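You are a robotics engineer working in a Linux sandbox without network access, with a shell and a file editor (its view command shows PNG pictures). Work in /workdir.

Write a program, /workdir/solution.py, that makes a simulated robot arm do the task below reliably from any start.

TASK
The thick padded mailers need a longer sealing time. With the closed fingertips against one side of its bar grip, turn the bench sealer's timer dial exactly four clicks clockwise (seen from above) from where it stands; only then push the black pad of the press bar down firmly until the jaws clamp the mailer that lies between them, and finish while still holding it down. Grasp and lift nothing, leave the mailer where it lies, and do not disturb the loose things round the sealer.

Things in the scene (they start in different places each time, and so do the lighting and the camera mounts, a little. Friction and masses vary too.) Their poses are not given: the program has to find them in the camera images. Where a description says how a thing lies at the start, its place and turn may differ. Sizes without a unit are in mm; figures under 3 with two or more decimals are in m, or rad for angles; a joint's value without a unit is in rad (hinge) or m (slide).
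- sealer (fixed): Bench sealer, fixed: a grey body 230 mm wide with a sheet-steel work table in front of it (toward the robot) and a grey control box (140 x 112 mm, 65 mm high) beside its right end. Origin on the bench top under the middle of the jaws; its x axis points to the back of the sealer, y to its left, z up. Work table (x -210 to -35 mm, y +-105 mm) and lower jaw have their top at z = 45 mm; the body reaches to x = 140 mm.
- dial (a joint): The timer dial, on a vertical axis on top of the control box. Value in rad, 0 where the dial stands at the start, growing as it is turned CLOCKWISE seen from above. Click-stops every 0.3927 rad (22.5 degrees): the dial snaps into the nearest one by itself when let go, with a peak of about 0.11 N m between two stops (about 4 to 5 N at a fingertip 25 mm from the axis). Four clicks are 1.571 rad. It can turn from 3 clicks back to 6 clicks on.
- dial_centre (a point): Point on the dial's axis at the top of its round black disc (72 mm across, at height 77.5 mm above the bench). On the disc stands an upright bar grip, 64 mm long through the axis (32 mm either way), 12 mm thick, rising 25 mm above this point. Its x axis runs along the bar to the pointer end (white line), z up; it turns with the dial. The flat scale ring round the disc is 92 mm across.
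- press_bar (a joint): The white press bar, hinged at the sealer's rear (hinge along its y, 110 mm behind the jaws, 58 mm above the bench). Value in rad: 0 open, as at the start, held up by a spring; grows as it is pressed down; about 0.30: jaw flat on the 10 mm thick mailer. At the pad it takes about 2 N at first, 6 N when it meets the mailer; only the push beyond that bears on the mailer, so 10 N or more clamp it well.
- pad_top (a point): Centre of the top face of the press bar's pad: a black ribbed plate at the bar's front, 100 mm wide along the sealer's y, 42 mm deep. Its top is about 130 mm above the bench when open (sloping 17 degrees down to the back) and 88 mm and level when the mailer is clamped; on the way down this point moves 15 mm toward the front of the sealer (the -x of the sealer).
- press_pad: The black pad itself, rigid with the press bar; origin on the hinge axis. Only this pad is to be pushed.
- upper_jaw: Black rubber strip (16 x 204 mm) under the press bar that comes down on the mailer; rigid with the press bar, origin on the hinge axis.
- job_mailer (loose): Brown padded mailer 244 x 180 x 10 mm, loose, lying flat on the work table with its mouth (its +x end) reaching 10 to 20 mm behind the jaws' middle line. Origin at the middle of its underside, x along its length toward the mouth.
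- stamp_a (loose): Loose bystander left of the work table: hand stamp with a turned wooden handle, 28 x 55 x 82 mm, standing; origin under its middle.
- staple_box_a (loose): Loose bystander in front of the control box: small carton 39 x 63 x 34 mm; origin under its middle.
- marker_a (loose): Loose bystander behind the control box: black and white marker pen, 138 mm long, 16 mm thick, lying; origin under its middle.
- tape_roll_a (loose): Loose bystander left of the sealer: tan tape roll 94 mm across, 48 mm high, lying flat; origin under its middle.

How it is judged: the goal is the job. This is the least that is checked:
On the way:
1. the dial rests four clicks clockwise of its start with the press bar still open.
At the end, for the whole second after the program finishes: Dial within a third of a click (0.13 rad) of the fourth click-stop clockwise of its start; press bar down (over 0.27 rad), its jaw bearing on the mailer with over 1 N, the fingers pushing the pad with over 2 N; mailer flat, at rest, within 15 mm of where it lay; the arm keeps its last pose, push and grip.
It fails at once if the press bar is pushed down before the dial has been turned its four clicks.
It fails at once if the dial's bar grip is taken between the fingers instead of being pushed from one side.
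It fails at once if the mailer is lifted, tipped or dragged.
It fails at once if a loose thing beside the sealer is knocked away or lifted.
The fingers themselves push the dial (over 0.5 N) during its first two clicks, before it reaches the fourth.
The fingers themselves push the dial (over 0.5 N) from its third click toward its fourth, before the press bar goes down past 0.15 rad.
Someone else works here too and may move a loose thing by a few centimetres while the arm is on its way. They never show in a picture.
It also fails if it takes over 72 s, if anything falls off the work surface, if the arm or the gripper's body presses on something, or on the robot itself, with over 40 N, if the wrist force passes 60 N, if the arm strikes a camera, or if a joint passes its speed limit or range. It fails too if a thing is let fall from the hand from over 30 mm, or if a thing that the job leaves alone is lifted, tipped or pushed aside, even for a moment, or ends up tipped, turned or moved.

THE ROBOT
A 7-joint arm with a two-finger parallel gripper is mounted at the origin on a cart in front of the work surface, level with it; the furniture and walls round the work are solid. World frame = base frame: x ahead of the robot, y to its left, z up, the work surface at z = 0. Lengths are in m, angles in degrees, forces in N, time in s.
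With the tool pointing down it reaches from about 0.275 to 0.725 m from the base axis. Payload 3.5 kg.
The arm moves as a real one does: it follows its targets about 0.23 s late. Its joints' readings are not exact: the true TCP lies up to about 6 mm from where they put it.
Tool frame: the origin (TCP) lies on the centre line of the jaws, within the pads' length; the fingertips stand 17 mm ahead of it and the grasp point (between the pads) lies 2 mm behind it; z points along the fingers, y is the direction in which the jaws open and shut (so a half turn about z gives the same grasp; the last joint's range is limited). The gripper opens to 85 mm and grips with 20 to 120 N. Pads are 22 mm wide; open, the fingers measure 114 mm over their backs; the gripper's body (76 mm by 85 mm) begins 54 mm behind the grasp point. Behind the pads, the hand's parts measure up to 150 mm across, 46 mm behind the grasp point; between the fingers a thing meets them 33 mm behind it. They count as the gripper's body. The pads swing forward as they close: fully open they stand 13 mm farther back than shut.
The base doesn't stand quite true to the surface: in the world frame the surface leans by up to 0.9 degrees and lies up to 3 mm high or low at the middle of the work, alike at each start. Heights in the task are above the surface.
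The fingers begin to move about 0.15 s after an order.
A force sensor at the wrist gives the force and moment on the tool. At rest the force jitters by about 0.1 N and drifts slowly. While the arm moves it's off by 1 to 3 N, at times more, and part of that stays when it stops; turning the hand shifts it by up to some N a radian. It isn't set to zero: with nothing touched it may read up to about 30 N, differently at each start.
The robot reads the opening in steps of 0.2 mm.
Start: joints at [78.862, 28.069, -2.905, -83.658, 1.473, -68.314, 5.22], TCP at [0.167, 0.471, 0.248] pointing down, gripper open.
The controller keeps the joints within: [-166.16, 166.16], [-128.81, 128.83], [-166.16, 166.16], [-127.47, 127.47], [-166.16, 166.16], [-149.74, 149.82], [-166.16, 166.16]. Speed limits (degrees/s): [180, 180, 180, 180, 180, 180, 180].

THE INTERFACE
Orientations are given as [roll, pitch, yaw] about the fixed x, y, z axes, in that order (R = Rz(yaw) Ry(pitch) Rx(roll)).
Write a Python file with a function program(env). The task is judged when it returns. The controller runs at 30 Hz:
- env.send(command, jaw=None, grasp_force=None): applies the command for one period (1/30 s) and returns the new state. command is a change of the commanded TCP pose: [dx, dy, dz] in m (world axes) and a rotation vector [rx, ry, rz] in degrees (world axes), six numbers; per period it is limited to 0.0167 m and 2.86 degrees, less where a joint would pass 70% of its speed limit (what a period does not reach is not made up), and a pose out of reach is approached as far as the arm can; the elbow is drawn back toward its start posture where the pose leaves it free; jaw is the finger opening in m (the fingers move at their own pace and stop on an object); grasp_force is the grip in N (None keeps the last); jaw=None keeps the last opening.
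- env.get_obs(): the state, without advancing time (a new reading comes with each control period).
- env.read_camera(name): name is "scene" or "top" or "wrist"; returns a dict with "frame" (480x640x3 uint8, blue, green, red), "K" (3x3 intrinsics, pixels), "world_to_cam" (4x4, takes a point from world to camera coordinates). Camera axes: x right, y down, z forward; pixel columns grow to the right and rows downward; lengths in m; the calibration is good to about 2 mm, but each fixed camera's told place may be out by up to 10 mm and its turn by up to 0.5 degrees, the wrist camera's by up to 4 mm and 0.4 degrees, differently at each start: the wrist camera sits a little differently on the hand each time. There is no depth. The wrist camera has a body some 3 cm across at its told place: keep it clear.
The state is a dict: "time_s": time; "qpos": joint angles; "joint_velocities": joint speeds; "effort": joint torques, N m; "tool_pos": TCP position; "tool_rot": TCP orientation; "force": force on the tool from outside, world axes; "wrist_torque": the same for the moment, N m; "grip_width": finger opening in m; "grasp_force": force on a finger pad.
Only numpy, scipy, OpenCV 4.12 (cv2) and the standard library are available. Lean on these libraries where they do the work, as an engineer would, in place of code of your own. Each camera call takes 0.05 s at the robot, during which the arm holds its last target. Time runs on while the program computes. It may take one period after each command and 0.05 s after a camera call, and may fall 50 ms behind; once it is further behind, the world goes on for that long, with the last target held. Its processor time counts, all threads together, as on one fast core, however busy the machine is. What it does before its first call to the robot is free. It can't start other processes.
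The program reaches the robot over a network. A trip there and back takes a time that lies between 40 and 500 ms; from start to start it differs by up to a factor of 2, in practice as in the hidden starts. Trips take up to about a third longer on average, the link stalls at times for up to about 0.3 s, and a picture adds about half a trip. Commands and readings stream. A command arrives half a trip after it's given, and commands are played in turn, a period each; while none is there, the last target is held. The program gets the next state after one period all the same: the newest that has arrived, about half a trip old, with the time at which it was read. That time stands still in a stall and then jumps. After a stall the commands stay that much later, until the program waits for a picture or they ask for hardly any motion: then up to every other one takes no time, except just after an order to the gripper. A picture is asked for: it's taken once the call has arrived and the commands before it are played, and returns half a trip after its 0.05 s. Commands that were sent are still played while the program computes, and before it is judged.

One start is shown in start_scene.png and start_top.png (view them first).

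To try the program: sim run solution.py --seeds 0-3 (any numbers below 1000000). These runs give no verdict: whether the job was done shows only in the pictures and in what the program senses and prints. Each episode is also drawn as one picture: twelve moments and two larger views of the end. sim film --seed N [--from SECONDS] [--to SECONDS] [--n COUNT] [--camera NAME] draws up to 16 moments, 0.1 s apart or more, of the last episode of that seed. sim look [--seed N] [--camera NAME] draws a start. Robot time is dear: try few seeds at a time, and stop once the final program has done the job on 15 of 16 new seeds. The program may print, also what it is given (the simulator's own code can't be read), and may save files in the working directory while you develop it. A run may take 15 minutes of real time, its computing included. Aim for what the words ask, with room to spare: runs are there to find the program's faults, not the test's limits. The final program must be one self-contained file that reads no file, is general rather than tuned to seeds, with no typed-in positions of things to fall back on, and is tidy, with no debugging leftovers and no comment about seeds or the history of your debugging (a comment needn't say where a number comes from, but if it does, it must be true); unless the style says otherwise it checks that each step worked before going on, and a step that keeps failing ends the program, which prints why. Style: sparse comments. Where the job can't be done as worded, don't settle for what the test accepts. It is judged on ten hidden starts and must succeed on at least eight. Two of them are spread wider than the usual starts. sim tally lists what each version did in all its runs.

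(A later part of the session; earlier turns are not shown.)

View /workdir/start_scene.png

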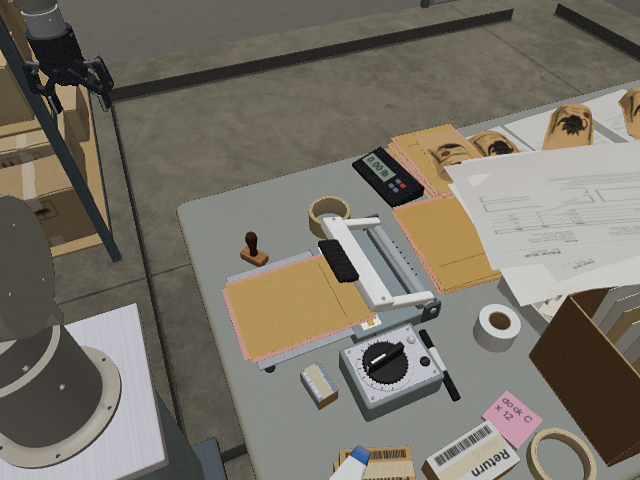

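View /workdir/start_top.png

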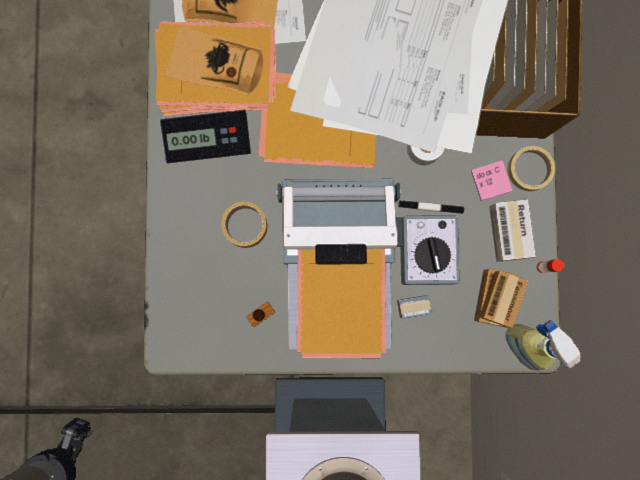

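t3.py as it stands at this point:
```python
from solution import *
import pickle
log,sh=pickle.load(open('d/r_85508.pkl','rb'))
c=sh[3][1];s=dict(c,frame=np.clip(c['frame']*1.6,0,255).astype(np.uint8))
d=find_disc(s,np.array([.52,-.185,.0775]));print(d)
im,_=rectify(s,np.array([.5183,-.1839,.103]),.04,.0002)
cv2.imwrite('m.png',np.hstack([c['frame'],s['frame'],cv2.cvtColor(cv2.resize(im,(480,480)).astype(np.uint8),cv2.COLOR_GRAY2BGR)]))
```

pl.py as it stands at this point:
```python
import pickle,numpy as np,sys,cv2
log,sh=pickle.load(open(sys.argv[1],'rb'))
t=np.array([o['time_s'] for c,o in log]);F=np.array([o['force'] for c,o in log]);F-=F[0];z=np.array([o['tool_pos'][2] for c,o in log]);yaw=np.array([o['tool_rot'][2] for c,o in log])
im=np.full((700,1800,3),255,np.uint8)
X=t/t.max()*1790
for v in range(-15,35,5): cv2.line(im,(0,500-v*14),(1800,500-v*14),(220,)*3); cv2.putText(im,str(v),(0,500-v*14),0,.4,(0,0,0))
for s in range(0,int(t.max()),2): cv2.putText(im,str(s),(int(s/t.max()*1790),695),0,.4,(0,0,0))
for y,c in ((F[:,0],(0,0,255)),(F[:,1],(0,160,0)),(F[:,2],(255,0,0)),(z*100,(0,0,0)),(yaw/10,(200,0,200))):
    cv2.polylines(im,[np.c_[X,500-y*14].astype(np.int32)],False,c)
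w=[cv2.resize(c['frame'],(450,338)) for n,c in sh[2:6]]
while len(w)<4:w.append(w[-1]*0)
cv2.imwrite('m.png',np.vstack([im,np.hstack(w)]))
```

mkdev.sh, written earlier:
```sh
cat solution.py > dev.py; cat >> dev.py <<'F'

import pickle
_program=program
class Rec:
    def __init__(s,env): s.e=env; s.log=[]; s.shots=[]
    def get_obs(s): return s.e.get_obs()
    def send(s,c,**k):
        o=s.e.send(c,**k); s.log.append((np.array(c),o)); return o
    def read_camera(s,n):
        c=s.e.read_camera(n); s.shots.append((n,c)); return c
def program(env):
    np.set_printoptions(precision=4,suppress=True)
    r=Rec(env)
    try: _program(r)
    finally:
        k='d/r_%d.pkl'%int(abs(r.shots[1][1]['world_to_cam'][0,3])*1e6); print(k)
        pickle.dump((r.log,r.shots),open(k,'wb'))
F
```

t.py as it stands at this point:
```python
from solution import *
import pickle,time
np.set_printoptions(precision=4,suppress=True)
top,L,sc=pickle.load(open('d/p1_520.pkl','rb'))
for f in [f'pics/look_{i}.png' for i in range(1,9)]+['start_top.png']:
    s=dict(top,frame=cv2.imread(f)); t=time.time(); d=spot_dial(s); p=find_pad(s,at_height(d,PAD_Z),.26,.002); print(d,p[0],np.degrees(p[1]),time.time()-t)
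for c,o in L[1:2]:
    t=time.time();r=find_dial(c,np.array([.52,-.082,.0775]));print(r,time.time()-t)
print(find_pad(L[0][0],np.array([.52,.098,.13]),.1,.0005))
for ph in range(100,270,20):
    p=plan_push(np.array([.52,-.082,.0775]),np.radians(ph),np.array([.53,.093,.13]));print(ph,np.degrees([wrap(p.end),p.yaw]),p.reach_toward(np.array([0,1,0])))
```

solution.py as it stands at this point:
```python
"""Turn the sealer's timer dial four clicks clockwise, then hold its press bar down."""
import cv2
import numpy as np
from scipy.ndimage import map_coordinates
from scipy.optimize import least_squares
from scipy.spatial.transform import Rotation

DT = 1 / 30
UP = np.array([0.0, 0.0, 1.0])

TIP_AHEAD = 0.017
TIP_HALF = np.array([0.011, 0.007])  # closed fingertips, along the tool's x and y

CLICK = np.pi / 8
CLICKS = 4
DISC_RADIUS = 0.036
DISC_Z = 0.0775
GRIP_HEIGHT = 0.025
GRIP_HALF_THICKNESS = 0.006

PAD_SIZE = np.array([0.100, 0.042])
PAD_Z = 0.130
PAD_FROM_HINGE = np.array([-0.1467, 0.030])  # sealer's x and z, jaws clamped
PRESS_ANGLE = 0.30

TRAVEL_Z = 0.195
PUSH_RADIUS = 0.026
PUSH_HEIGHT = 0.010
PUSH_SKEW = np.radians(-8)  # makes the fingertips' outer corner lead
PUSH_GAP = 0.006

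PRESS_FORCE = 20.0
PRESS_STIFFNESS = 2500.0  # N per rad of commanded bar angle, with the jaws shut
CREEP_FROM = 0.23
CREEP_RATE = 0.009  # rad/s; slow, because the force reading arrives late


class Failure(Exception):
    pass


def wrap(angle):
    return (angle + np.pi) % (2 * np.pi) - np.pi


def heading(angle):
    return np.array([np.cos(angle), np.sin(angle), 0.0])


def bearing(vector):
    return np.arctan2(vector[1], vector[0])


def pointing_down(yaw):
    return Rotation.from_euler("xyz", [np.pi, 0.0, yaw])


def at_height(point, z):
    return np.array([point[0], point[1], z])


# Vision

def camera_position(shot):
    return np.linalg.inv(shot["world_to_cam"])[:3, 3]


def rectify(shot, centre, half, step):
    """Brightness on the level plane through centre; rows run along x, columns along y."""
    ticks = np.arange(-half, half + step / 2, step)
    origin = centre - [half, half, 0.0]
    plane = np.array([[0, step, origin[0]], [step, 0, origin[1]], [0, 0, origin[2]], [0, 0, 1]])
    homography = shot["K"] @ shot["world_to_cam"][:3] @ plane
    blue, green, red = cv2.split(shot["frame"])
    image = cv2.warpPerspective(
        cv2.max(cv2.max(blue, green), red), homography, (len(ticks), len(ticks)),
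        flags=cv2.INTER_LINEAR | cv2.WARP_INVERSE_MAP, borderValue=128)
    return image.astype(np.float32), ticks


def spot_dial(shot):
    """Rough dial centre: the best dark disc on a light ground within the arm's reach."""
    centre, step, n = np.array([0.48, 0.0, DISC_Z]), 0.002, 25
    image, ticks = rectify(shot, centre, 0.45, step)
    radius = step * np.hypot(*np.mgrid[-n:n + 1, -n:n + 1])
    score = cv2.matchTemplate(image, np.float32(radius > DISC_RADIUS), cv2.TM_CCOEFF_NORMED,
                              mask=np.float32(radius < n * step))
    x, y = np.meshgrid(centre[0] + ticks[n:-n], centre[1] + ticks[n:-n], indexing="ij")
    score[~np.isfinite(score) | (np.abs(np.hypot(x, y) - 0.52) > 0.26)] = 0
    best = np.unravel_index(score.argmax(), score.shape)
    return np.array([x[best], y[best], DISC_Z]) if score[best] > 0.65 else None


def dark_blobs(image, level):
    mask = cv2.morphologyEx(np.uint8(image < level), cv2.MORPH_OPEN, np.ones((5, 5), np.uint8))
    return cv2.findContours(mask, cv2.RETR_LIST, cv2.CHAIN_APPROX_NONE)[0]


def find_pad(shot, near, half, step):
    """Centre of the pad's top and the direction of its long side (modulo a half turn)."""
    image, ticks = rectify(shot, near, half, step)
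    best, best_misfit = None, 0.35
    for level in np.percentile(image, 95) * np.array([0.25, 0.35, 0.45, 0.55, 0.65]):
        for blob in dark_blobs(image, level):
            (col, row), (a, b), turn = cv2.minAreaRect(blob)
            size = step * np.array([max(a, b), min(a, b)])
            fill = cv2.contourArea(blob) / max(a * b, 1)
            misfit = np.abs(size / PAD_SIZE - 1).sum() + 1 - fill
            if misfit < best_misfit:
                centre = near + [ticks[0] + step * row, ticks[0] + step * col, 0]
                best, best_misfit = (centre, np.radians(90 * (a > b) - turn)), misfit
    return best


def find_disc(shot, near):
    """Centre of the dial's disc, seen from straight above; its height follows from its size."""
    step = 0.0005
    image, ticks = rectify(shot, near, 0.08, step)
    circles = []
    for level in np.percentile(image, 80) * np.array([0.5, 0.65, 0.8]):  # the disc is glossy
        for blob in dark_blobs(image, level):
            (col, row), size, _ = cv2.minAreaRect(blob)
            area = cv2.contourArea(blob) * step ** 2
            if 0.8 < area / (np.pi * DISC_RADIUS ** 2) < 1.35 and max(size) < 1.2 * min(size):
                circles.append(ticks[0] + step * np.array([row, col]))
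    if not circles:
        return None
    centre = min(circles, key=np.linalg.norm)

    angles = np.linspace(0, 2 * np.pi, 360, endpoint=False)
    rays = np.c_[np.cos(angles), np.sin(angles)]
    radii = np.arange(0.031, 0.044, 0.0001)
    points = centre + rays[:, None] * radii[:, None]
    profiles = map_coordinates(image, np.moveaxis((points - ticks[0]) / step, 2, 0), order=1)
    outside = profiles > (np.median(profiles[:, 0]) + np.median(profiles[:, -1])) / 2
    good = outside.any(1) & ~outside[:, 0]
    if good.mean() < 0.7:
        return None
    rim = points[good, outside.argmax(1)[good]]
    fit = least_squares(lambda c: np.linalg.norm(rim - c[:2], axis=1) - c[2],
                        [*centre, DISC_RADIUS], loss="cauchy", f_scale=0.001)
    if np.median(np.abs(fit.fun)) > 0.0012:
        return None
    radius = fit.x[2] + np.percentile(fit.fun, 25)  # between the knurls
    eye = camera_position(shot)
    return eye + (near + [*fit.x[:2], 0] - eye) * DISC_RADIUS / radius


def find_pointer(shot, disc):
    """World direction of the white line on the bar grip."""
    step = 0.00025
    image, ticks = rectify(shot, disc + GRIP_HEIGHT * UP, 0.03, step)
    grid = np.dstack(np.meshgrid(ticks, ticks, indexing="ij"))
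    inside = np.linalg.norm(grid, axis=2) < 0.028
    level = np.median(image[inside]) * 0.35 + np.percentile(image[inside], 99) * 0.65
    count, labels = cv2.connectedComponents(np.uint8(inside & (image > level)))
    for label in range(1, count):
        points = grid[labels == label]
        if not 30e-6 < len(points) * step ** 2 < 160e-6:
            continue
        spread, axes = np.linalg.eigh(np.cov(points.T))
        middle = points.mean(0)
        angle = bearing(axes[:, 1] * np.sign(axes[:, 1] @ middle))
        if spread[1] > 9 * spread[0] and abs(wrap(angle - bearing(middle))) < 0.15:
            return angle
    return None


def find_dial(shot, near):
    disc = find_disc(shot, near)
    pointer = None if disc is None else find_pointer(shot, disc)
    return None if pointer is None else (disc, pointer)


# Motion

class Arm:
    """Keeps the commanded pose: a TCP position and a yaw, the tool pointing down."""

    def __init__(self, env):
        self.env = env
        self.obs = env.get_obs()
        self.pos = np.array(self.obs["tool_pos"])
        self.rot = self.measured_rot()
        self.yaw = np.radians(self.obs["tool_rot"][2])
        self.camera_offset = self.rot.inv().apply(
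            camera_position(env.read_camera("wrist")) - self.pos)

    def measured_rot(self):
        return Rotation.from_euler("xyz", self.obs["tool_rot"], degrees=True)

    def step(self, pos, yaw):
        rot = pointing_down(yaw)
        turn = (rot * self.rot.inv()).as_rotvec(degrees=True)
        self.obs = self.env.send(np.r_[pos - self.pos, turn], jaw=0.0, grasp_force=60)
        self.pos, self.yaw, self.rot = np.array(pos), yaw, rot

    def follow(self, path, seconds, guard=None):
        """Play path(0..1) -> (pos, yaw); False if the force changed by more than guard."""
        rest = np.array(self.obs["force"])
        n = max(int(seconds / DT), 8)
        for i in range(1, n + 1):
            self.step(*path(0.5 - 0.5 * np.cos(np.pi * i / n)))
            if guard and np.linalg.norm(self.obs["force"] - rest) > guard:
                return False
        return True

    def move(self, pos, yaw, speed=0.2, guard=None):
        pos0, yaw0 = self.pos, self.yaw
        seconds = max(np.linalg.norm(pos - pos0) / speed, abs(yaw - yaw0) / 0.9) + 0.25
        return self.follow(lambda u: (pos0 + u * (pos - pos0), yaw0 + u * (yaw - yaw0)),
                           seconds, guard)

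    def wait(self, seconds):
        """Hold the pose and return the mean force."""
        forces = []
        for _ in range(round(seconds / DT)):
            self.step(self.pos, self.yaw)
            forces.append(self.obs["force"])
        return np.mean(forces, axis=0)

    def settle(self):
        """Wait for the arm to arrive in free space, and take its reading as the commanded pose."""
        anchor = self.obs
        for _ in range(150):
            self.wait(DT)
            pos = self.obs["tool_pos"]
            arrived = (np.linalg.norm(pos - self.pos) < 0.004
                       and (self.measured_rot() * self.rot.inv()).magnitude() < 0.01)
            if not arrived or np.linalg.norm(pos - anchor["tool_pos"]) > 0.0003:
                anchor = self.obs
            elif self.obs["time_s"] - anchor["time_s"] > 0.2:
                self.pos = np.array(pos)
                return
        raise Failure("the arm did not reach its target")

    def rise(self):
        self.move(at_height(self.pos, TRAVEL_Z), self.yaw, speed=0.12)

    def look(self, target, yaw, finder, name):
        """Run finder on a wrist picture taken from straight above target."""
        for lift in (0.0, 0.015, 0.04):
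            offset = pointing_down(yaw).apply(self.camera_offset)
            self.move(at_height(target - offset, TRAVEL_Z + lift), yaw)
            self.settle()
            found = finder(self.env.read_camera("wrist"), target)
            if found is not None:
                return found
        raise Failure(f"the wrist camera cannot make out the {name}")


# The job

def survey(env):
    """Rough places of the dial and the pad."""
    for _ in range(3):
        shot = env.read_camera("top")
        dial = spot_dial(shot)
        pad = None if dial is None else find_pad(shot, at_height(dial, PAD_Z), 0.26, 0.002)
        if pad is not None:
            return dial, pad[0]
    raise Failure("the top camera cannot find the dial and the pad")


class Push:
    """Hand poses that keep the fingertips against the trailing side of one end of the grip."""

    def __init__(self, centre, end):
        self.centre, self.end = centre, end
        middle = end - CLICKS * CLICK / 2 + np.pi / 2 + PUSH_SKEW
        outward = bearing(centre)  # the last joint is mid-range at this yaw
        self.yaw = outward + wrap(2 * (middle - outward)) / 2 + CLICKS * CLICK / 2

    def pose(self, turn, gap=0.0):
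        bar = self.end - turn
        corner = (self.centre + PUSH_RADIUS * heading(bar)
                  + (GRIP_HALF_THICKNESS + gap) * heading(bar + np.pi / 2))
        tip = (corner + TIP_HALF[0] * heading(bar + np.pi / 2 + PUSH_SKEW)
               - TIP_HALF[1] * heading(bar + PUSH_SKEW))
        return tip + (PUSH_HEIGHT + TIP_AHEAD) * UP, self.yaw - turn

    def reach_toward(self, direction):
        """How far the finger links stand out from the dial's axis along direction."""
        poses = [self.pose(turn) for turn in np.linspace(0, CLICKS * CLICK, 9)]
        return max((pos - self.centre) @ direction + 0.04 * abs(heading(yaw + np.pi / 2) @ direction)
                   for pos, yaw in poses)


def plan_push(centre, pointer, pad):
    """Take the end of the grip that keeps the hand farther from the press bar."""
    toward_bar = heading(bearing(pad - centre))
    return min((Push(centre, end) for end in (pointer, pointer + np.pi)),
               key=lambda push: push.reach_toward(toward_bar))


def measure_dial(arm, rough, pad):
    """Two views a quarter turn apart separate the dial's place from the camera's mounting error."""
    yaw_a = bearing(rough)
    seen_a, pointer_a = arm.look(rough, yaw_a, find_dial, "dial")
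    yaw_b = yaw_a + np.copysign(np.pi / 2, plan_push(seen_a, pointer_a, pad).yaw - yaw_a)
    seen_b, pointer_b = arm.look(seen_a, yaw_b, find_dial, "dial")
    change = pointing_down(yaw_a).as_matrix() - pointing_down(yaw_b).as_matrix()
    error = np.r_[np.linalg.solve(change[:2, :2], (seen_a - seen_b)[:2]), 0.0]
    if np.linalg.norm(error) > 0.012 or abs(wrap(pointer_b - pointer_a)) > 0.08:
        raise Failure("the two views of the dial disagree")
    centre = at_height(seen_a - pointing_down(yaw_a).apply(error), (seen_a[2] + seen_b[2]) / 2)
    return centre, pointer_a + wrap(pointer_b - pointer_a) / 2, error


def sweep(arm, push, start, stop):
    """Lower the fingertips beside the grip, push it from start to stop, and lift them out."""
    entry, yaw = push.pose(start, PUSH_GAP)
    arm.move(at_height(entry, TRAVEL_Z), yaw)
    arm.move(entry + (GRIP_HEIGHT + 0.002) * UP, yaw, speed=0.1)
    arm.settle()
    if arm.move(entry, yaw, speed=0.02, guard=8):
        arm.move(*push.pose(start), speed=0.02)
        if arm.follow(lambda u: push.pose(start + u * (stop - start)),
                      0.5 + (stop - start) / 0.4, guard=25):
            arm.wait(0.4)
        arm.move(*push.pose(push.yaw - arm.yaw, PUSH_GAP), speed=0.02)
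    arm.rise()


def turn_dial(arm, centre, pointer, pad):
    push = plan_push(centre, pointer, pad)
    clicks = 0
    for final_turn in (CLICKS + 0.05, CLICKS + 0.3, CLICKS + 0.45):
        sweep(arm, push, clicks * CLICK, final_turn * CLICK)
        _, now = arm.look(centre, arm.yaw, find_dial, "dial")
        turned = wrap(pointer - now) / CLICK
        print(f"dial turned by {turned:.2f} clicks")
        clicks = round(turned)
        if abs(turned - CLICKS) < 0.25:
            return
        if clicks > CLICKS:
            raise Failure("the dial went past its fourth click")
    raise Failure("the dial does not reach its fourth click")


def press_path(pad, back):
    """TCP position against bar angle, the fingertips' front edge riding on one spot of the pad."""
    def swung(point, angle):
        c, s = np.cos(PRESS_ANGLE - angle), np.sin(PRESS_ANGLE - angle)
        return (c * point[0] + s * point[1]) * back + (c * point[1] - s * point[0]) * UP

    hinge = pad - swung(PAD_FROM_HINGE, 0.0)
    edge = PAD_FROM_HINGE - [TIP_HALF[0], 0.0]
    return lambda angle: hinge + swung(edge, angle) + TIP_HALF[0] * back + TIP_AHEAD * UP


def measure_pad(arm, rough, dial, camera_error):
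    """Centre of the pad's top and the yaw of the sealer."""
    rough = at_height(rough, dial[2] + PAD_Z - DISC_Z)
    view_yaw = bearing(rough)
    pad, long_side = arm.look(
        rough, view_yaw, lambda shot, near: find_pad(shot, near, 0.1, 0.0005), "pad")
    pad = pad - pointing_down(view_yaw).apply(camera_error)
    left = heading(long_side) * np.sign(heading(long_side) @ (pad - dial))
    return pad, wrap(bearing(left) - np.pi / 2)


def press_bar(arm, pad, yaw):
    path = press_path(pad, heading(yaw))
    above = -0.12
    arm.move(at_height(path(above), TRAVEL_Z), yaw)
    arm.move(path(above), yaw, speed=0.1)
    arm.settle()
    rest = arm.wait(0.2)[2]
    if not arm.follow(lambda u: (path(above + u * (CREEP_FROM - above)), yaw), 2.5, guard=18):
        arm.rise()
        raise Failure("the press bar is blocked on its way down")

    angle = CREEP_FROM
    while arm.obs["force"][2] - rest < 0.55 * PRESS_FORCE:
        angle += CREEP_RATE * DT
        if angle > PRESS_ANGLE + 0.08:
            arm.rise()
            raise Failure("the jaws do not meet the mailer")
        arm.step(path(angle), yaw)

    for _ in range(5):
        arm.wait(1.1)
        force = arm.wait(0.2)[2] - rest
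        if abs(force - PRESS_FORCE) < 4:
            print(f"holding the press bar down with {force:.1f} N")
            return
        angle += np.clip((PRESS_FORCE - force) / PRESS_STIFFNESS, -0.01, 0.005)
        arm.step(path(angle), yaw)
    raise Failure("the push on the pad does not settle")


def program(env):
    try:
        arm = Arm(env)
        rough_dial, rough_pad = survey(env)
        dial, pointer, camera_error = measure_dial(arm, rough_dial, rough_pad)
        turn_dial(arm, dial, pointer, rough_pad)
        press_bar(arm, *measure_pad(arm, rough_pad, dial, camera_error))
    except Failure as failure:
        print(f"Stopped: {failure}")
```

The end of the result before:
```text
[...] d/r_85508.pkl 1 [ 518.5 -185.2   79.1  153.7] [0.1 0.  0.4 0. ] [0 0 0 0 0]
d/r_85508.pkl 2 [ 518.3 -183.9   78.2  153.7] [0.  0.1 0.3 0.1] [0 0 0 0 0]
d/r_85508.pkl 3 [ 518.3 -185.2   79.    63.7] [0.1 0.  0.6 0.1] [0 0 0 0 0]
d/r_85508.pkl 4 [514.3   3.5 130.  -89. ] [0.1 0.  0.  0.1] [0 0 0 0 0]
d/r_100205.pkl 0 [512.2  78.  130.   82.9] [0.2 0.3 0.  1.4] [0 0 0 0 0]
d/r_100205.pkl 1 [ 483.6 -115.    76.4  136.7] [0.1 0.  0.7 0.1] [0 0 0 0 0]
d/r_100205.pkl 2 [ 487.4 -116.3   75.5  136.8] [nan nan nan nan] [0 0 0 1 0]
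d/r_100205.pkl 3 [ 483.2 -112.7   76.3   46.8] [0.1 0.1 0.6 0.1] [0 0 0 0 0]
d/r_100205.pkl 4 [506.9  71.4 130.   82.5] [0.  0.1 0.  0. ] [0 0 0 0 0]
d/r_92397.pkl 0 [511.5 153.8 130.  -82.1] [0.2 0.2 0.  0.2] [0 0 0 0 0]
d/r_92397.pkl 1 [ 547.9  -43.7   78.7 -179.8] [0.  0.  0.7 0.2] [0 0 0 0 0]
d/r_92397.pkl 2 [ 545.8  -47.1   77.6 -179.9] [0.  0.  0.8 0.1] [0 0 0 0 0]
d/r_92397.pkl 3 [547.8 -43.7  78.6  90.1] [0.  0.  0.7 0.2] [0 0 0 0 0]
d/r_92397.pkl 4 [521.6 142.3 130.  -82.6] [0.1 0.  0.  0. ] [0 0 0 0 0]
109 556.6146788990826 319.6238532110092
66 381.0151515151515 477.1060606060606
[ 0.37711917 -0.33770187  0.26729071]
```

```bash
cd /workdir; cat > t3.py <<'E'
from solution import *
import pickle
log,sh=pickle.load(open('d/r_100205.pkl','rb'))
c=sh[3][1];s=dict(c,frame=np.clip(255*(c['frame']/255.)**.6,0,255).astype(np.uint8))
d0=spot_dial(sh[1][1])+[.012,-.012,0]
rng=np.random.default_rng(1)
for i in range(10):
    s2=dict(s,frame=np.clip(s['frame']+rng.normal(0,3,s['frame'].shape),0,255).astype(np.uint8))
    d=find_disc(s2,d0);print(d, d is not None and find_pointer(s2,d))
log,sh=pickle.load(open('d/r_95729.pkl','rb'))
top,L,sc=pickle.load(open('d/p1_520.pkl','rb'))
up=lambda f,x,y:cv2.resize(f[y:y+120,x:x+160],None,fx=4,fy=4,interpolation=cv2.INTER_CUBIC)
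cv2.imwrite('m.png',np.vstack([np.hstack([up(top['frame'],480,270),up(sc['frame'],290,360)]),np.hstack([s['frame'],cv2.imread('pics/look_10.png')])]))
E
python3 t3.py
```

View /workdir/m.png

```text
[ 0.48734394 -0.1163371   0.07549446] 2.3862175475561784
[ 0.48734731 -0.11634155  0.07547608] 2.386224123259701
[ 0.48734823 -0.11634612  0.07546757] 2.3865627037291532
[ 0.48734591 -0.11634362  0.07545356] 2.385567220701871
[ 0.48734853 -0.11633902  0.07548481] 2.3852950480019177
[ 0.48734497 -0.11634896  0.07546467] 2.3859360861602457
[ 0.48735003 -0.11634226  0.07546888] 2.3853629044717444
[ 0.48734887 -0.11634559  0.07546561] 2.3860671036012553
[ 0.48734564 -0.1163474   0.07546065] 2.386612875157549
[ 0.48734168 -0.11634853  0.0755155 ] 2.385787636279128
```

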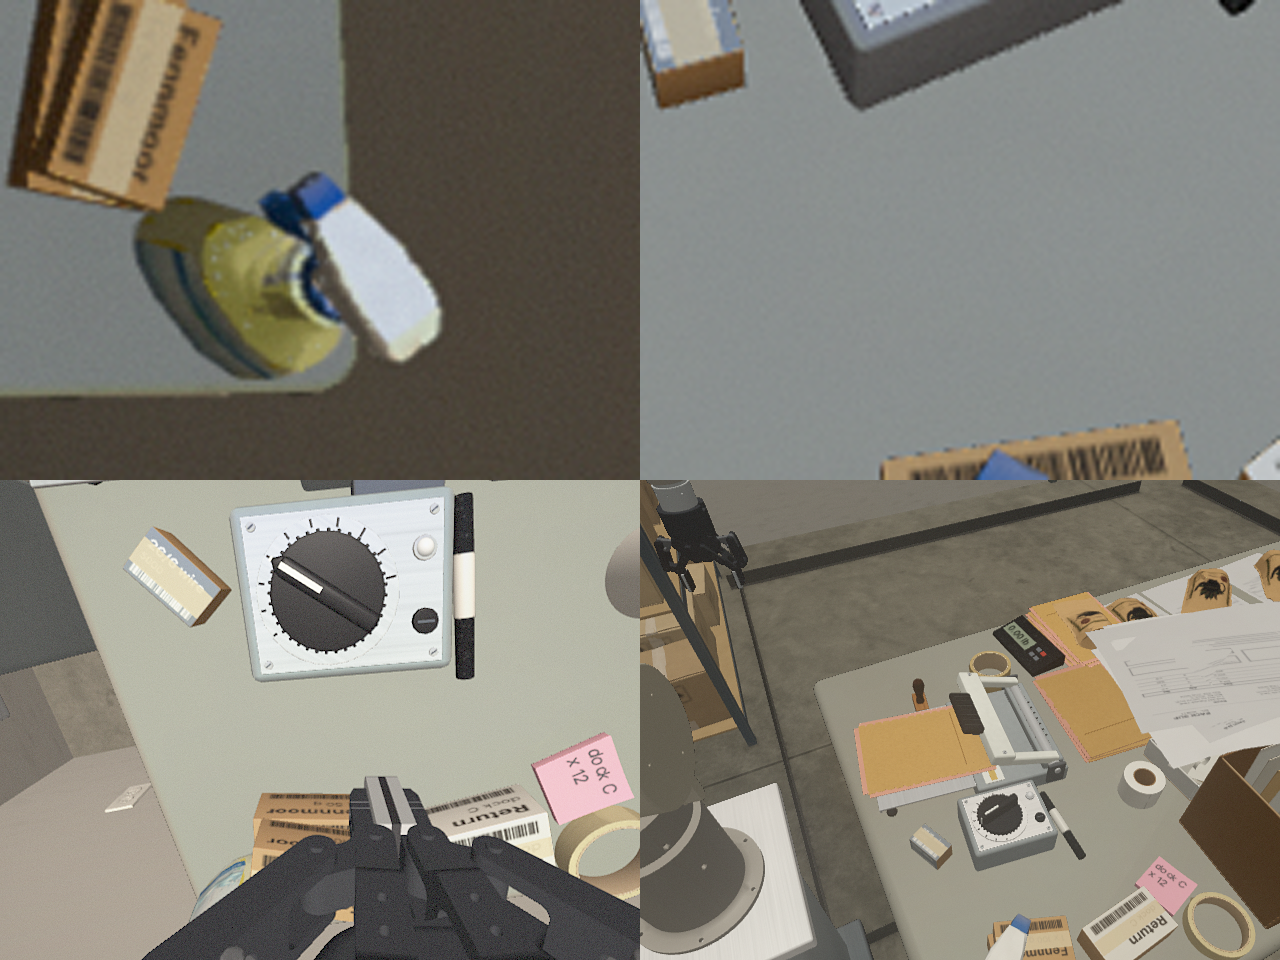

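```bash
cd /workdir; python3 - <<'E'
s=open('solution.py').read()
def rep(a,b):
    global s
    assert s.count(a)==1,a
    s=s.replace(a,b)
rep('''            area = cv2.contourArea(blob) * step ** 2
            if 0.8 < area / (np.pi * DISC_RADIUS ** 2) < 1.35 and max(size) < 1.2 * min(size):
                circles.append(ticks[0] + step * np.array([row, col]))
''','''            area = cv2.contourArea(blob) * step ** 2 / (np.pi * DISC_RADIUS ** 2)
            if 0.8 < area < 1.35 and max(size) < 1.2 * min(size):
                circles.append((max(size) / min(size), row, col))
''')
rep("centre = min(circles, key=np.linalg.norm)","centre = ticks[0] + step * np.array(min(circles)[1:])")
rep("PUSH_RADIUS = 0.026\n","VIEW_YAWS = np.radians([-110, -20])  # keep the hand over the sealer, clear of tall clutter\nPUSH_RADIUS = 0.026\n")
rep("def measure_dial(arm, rough, pad):","def measure_dial(arm, rough):")
rep("    yaw_a = bearing(rough)\n","    yaw_a, yaw_b = bearing(rough) + VIEW_YAWS\n")
rep("    yaw_b = yaw_a + np.copysign(np.pi / 2, plan_push(seen_a, pointer_a, pad).yaw - yaw_a)\n","")
rep("measure_dial(arm, rough_dial, rough_pad)","measure_dial(arm, rough_dial)")
rep("arm.look(centre, arm.yaw, find_dial","arm.look(centre, bearing(centre) + VIEW_YAWS[1], find_dial")
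rep('''        outward = bearing(centre)  # the last joint is mid-range at this yaw
        self.yaw = outward + wrap(2 * (middle - outward)) / 2 + CLICKS * CLICK / 2''','''        easy = bearing(centre) + 0.15  # the last joint is near mid-range at this yaw
        self.yaw = easy + wrap(2 * (middle - easy)) / 2 + CLICKS * CLICK / 2''')
open('solution.py','w').write(s)
E
python3 t2.py | grep -c nan; sh mkdev.sh; sim run dev.py --seeds 5-7
```

```text
0
seed 5: ran (40.04 s)
  peaks (forces smoothed over 0.04 s; joint_speed as a share of its limit): {'wrist_N': 18.62, 'joint_speed': 0.39}
  printed:
    dial turned by 4.01 clicks
    holding the press bar down with 18.5 N
    d/r_91941.pkl
seed 6: ran (42.67 s)
  peaks (forces smoothed over 0.04 s; joint_speed as a share of its limit): {'wrist_N': 16.33, 'joint_speed': 0.39}
  printed:
    dial turned by 4.00 clicks
    holding the press bar down with 16.2 N
    d/r_58847.pkl
seed 7: ran (42.53 s)
  peaks (forces smoothed over 0.04 s; joint_speed as a share of its limit): {'wrist_N': 16.36, 'joint_speed': 0.39}
  printed:
    dial turned by 4.00 clicks
    holding the press bar down with 16.3 N
    d/r_62165.pkl
seed 5 drawn, picture: /workdir/pics/film_10_5.png
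seed 6 drawn, picture: /workdir/pics/film_10_6.png
seed 7 drawn, picture: /workdir/pics/film_10_7.png
3 run
```

```bash
cd /workdir; cat > t4.py <<'E'
import pickle,numpy as np,sys
for f in sys.argv[1:]:
    log,sh=pickle.load(open(f,'rb'))
    F=np.array([o['force'] for c,o in log]);z=np.array([o['tool_pos'][2] for c,o in log]);y=np.unwrap([o['tool_rot'][2] for c,o in log],period=360);t=np.array([o['time_s'] for c,o in log])
    i=np.where((z<.112)&(t<26))[0]; dF=np.linalg.norm(F[i+2,:2]-F[i,:2],axis=1)
    print(f,'yaw',y[i[0]].round(),'snaps',((y[i[0]]-y[i][dF>2])/22.5).round(2), 'maxq',np.abs([o['qpos'] for c,o in log]).max(0).round(),'zend',z[-1].round(4),len(sh))
E
python3 t4.py d/r_91941.pkl d/r_58847.pkl d/r_62165.pkl; python3 pl.py d/r_62165.pkl
```

View /workdir/m.png

View /workdir/pics/film_10_7.png

```text
d/r_91941.pkl yaw 41.0 snaps [0.1  0.6  0.63 0.67 1.56 1.63 2.43 2.47 2.52 3.61 3.63] maxq [ 79.  47.  28. 100.  20.  68. 117.] zend 0.1074 6
d/r_58847.pkl yaw 66.0 snaps [0.56 0.56 1.56 1.61 1.64 2.59 2.62 2.68 2.72 3.7  3.73 3.75] maxq [ 79.  47.  29. 100.  20.  68. 117.] zend 0.1073 6
d/r_62165.pkl yaw 103.0 snaps [0.48 0.5  1.54 1.58 2.62 2.65 2.71 3.84 3.85] maxq [ 79.  45.  30. 107.  21.  68. 116.] zend 0.1069 6
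```

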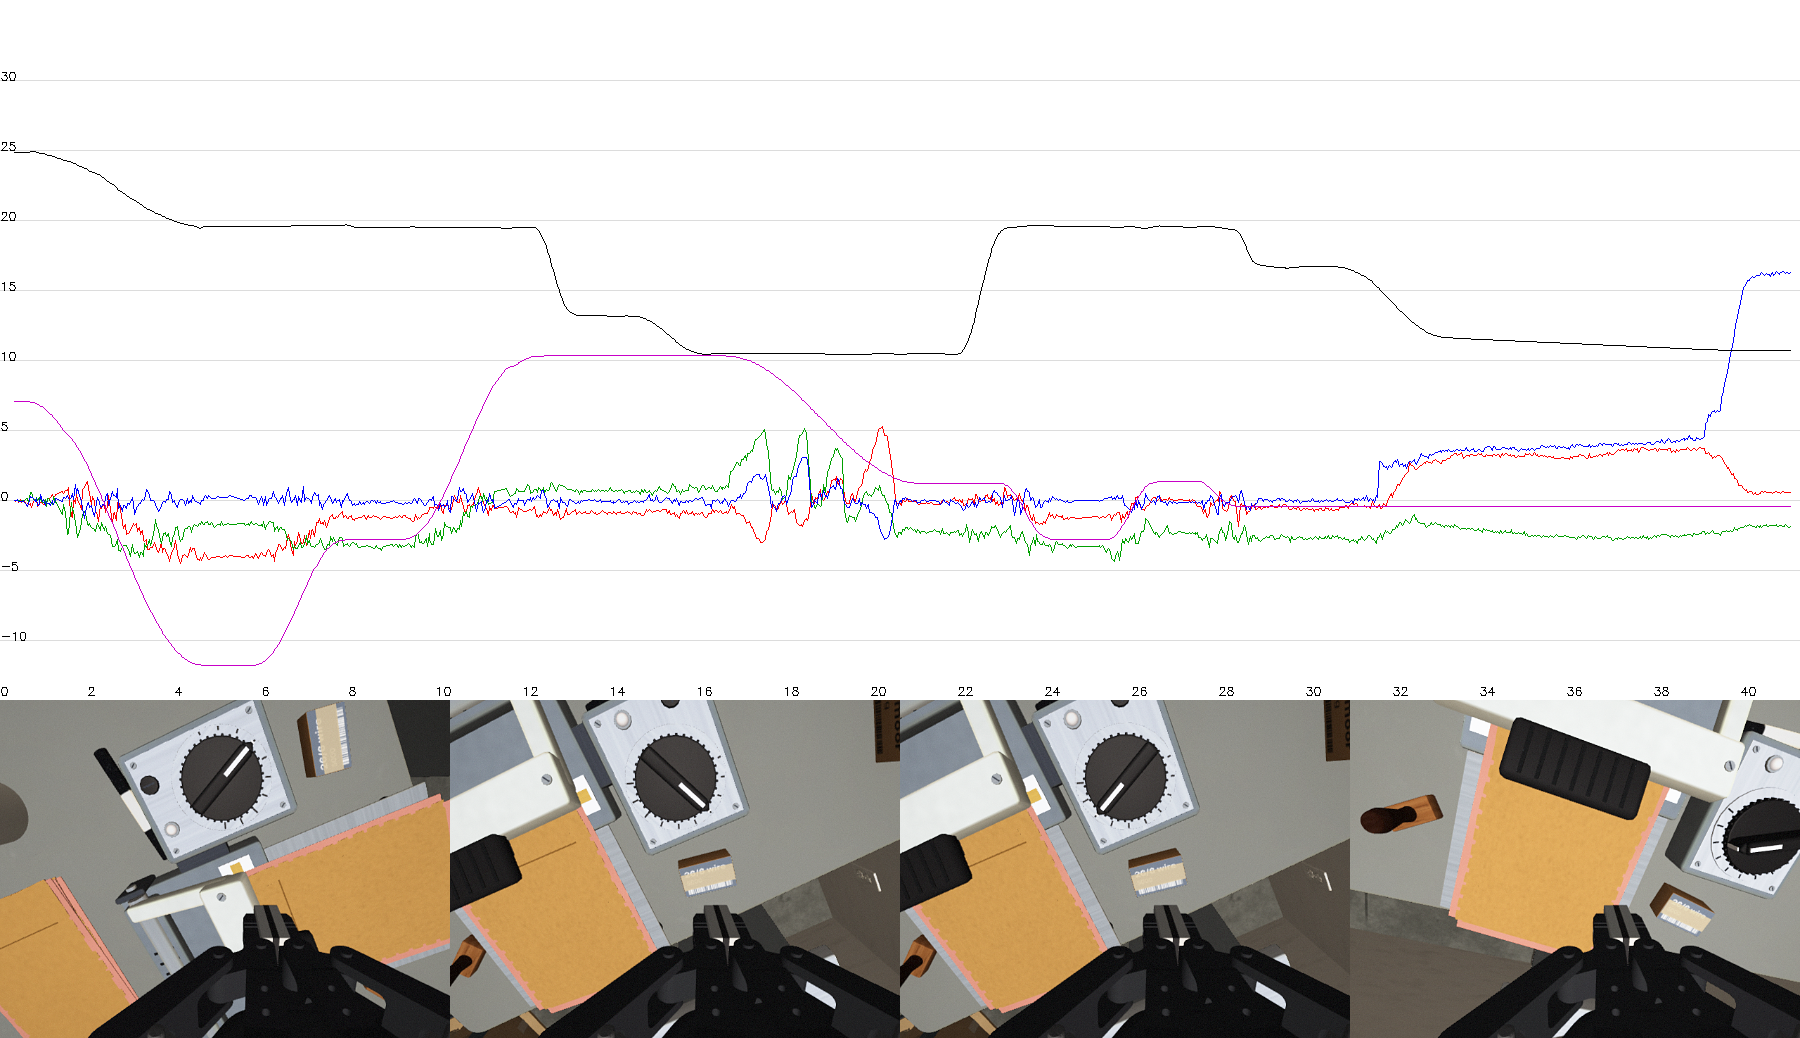

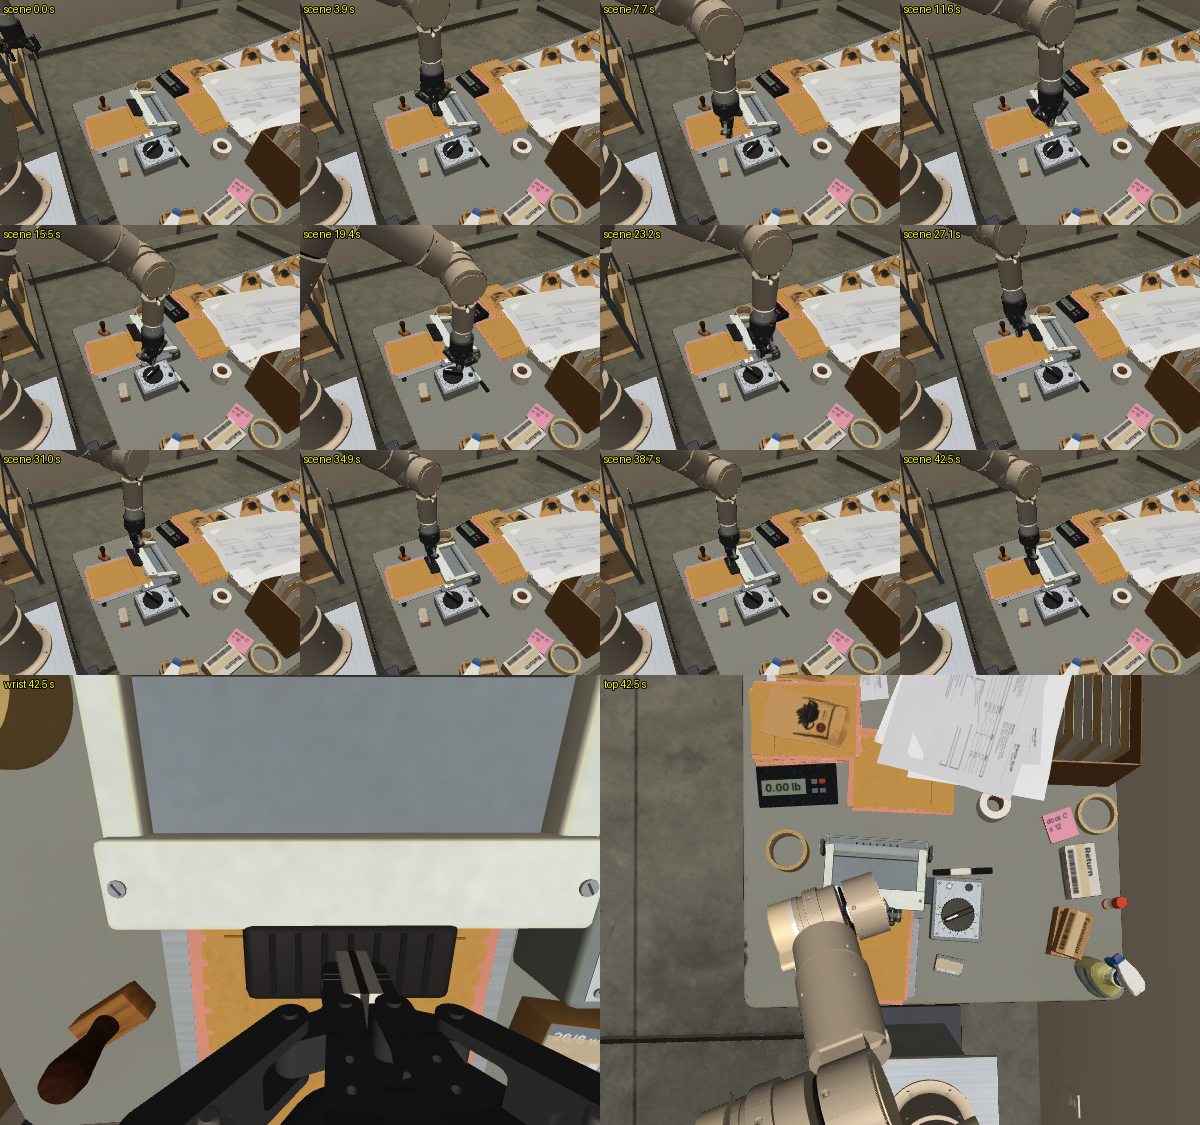

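```bash
cd /workdir; sed -i 's/(CLICKS + 0.05, CLICKS + 0.3, CLICKS + 0.45)/(CLICKS + 0.15, CLICKS + 0.35, CLICKS + 0.5)/' solution.py; cat > t5.py <<'E'
from solution import *
import pickle
top,L,sc=pickle.load(open('d/p1_520.pkl','rb'))
R=[]
for i in range(11,51):
    s=dict(top,frame=cv2.imread(f'pics/look_{i}.png')); d=spot_dial(s)
    im,t=rectify(s,d+.025*UP,.03,.001);g=np.dstack(np.meshgrid(t,t,indexing='ij'));m=(np.linalg.norm(g,axis=2)<.026);m&=im>.7*im[m].max()
    R.append((round(np.degrees(bearing(g[m].mean(0)))%360),i+89,*d[:2].round(3).tolist()))
print(sorted(R))
E
python3 t5.py
```

```text
[(135, 119, 0.482, -0.098), (148, 122, 0.504, -0.186), (150, 139, 0.444, -0.048), (154, 106, 0.49, -0.14), (155, 112, 0.452, -0.108), (156, 123, 0.514, -0.16), (157, 136, 0.494, -0.144), (160, 113, 0.512, -0.136), (160, 138, 0.514, -0.05), (165, 104, 0.496, -0.062), (168, 117, 0.51, -0.106), (171, 101, 0.514, -0.126), (173, 137, 0.536, -0.136), (175, 109, 0.48, -0.044), (177, 121, 0.524, -0.078), (178, 131, 0.482, -0.084), (179, 115, 0.522, -0.146), (179, 129, 0.508, -0.184), (180, 102, 0.512, -0.104), (181, 120, 0.532, -0.158), (182, 130, 0.532, -0.166), (185, 105, 0.508, -0.076), (189, 114, 0.524, -0.134), (192, 116, 0.516, -0.056), (192, 135, 0.542, -0.144), (193, 110, 0.492, -0.086), (194, 124, 0.508, -0.054), (194, 134, 0.538, -0.138), (196, 125, 0.524, -0.086), (199, 103, 0.512, -0.076), (206, 100, 0.476, -0.056), (206, 108, 0.514, -0.17), (206, 128, 0.532, -0.066), (211, 127, 0.532, -0.196), (212, 118, 0.47, -0.07), (219, 111, 0.504, -0.168), (219, 133, 0.52, -0.148), (220, 107, 0.528, -0.138), (221, 132, 0.524, -0.114), (226, 126, 0.542, -0.034)]
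```

```bash
cd /workdir; sh mkdev.sh; sed -i 's/(CLICKS + 0.15, /(CLICKS - 0.85, /' dev.py; sim run dev.py --seeds 111 | tee o.txt; f=$(grep -o 'd/r_.*pkl' o.txt); python3 t4.py $f; python3 pl.py $f
```

View /workdir/m.png

```text
seed 111: ran (38.56 s)
  peaks (forces smoothed over 0.04 s; joint_speed as a share of its limit): {'wrist_N': 7.0, 'joint_speed': 0.4}
  printed:
    dial turned by 3.01 clicks
    dial turned by 5.01 clicks
    Stopped: the dial went past its fourth click
    d/r_101346.pkl
seed 111 drawn, picture: /workdir/pics/film_11_111.png
1 run
d/r_101346.pkl yaw 122.0 snaps [0.54 0.58 0.61 1.37 1.42 1.46 2.35 2.39 2.43] maxq [ 79.  46.  30.  98.  20.  68. 134.] zend 0.1951 6
```

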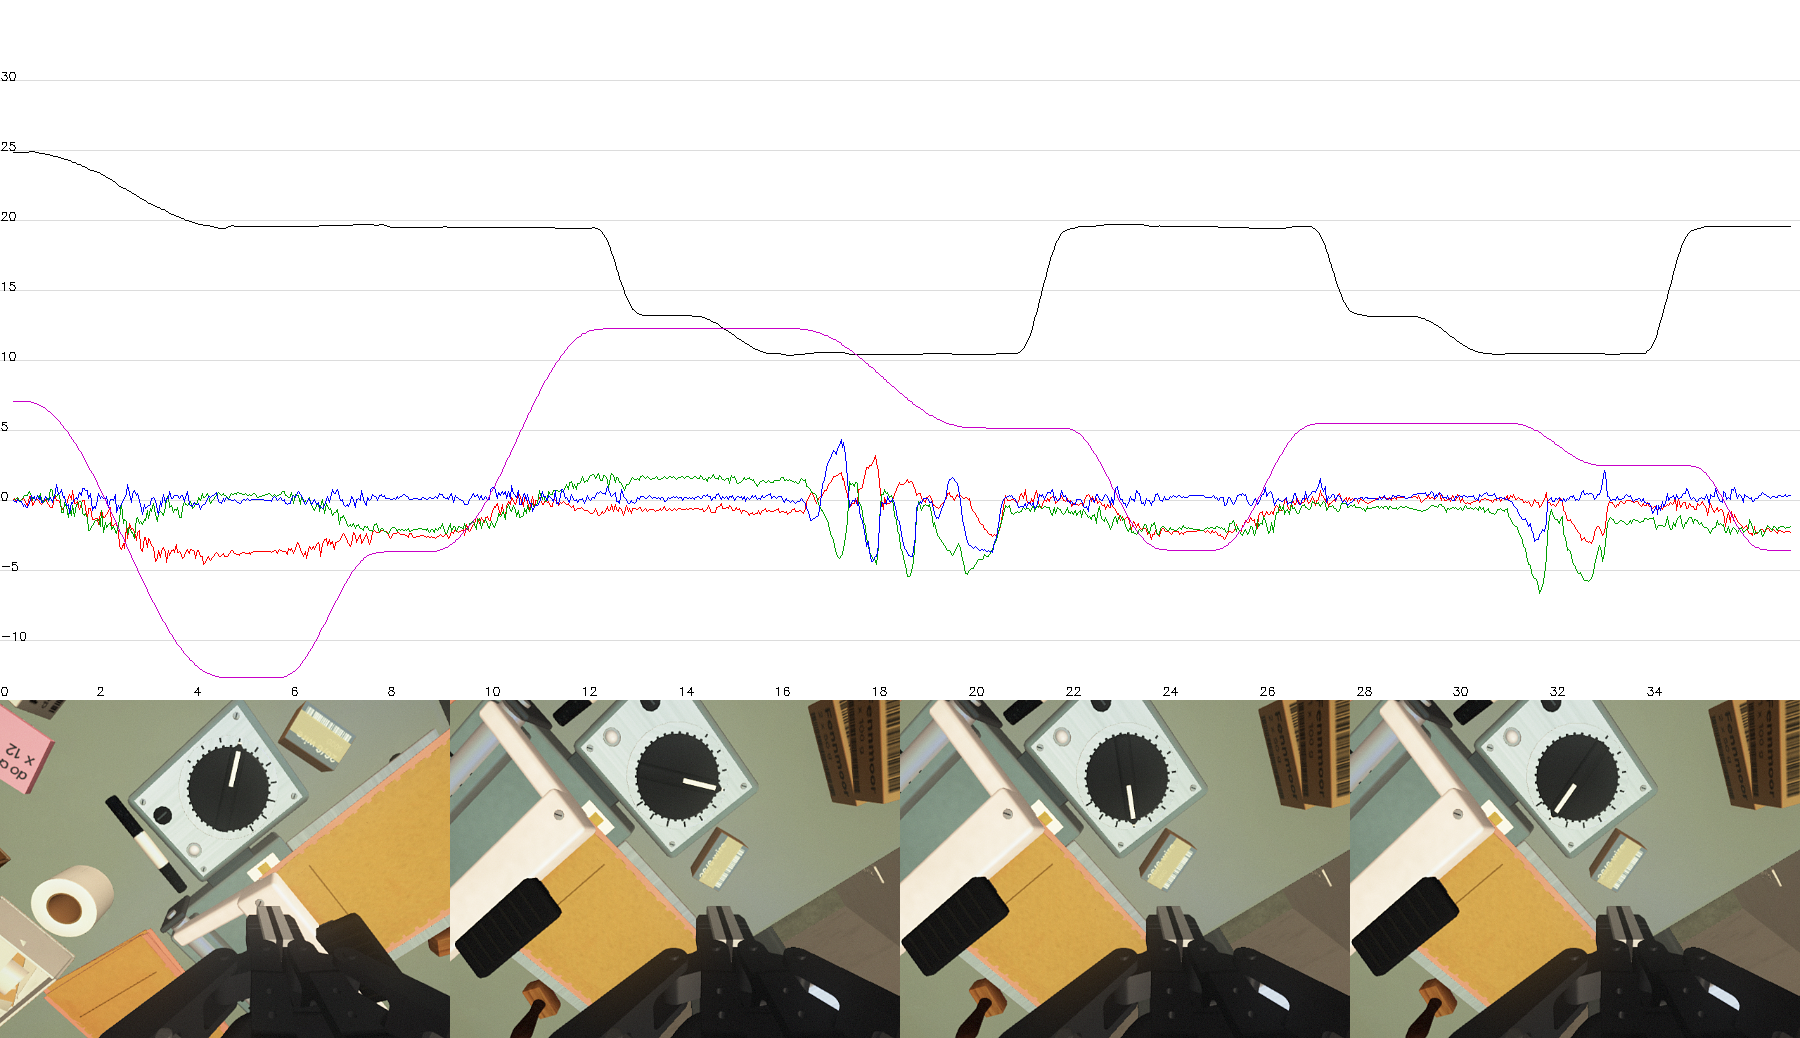

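```bash
cd /workdir; python3 - <<'E'
s=open('solution.py').read()
def rep(a,b):
    global s
    assert s.count(a)==1,a
    s=s.replace(a,b)
rep('''    clicks = 0
    for final_turn in (CLICKS + 0.15, CLICKS + 0.35, CLICKS + 0.5):
        sweep(arm, push, clicks * CLICK, final_turn * CLICK)
''','''    clicks, aim = 0, CLICKS - 0.05
    for _ in range(3):
        sweep(arm, push, clicks * CLICK, aim * CLICK)
''')
rep('''past its fourth click")
''','''past its fourth click")
        if clicks == CLICKS - 1:
            aim += 0.4
''')
open('solution.py','w').write(s)
E
sh mkdev.sh; sed -i 's/0, CLICKS - 0.05/0, CLICKS - 0.8/; s/bearing(centre) + 0.15/bearing(centre) - 0.1/' dev.py; sim run dev.py --seeds 133 | tee o.txt; f=$(grep -o 'd/r_.*pkl' o.txt); python3 t4.py $f; python3 pl.py $f
```

View /workdir/m.png

```text
seed 133: ran (55.14 s)
  peaks (forces smoothed over 0.04 s; joint_speed as a share of its limit): {'wrist_N': 18.87, 'joint_speed': 0.39}
  printed:
    dial turned by 3.01 clicks
    dial turned by 4.00 clicks
    holding the press bar down with 18.5 N
    d/r_97023.pkl
seed 133 drawn, picture: /workdir/pics/film_12_133.png
1 run
d/r_97023.pkl yaw 113.0 snaps [0.43 0.46 0.5  1.42 1.48 1.52 2.51 2.54 2.58] maxq [ 79.  49.  28.  97.  20.  70. 118.] zend 0.1071 7
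```

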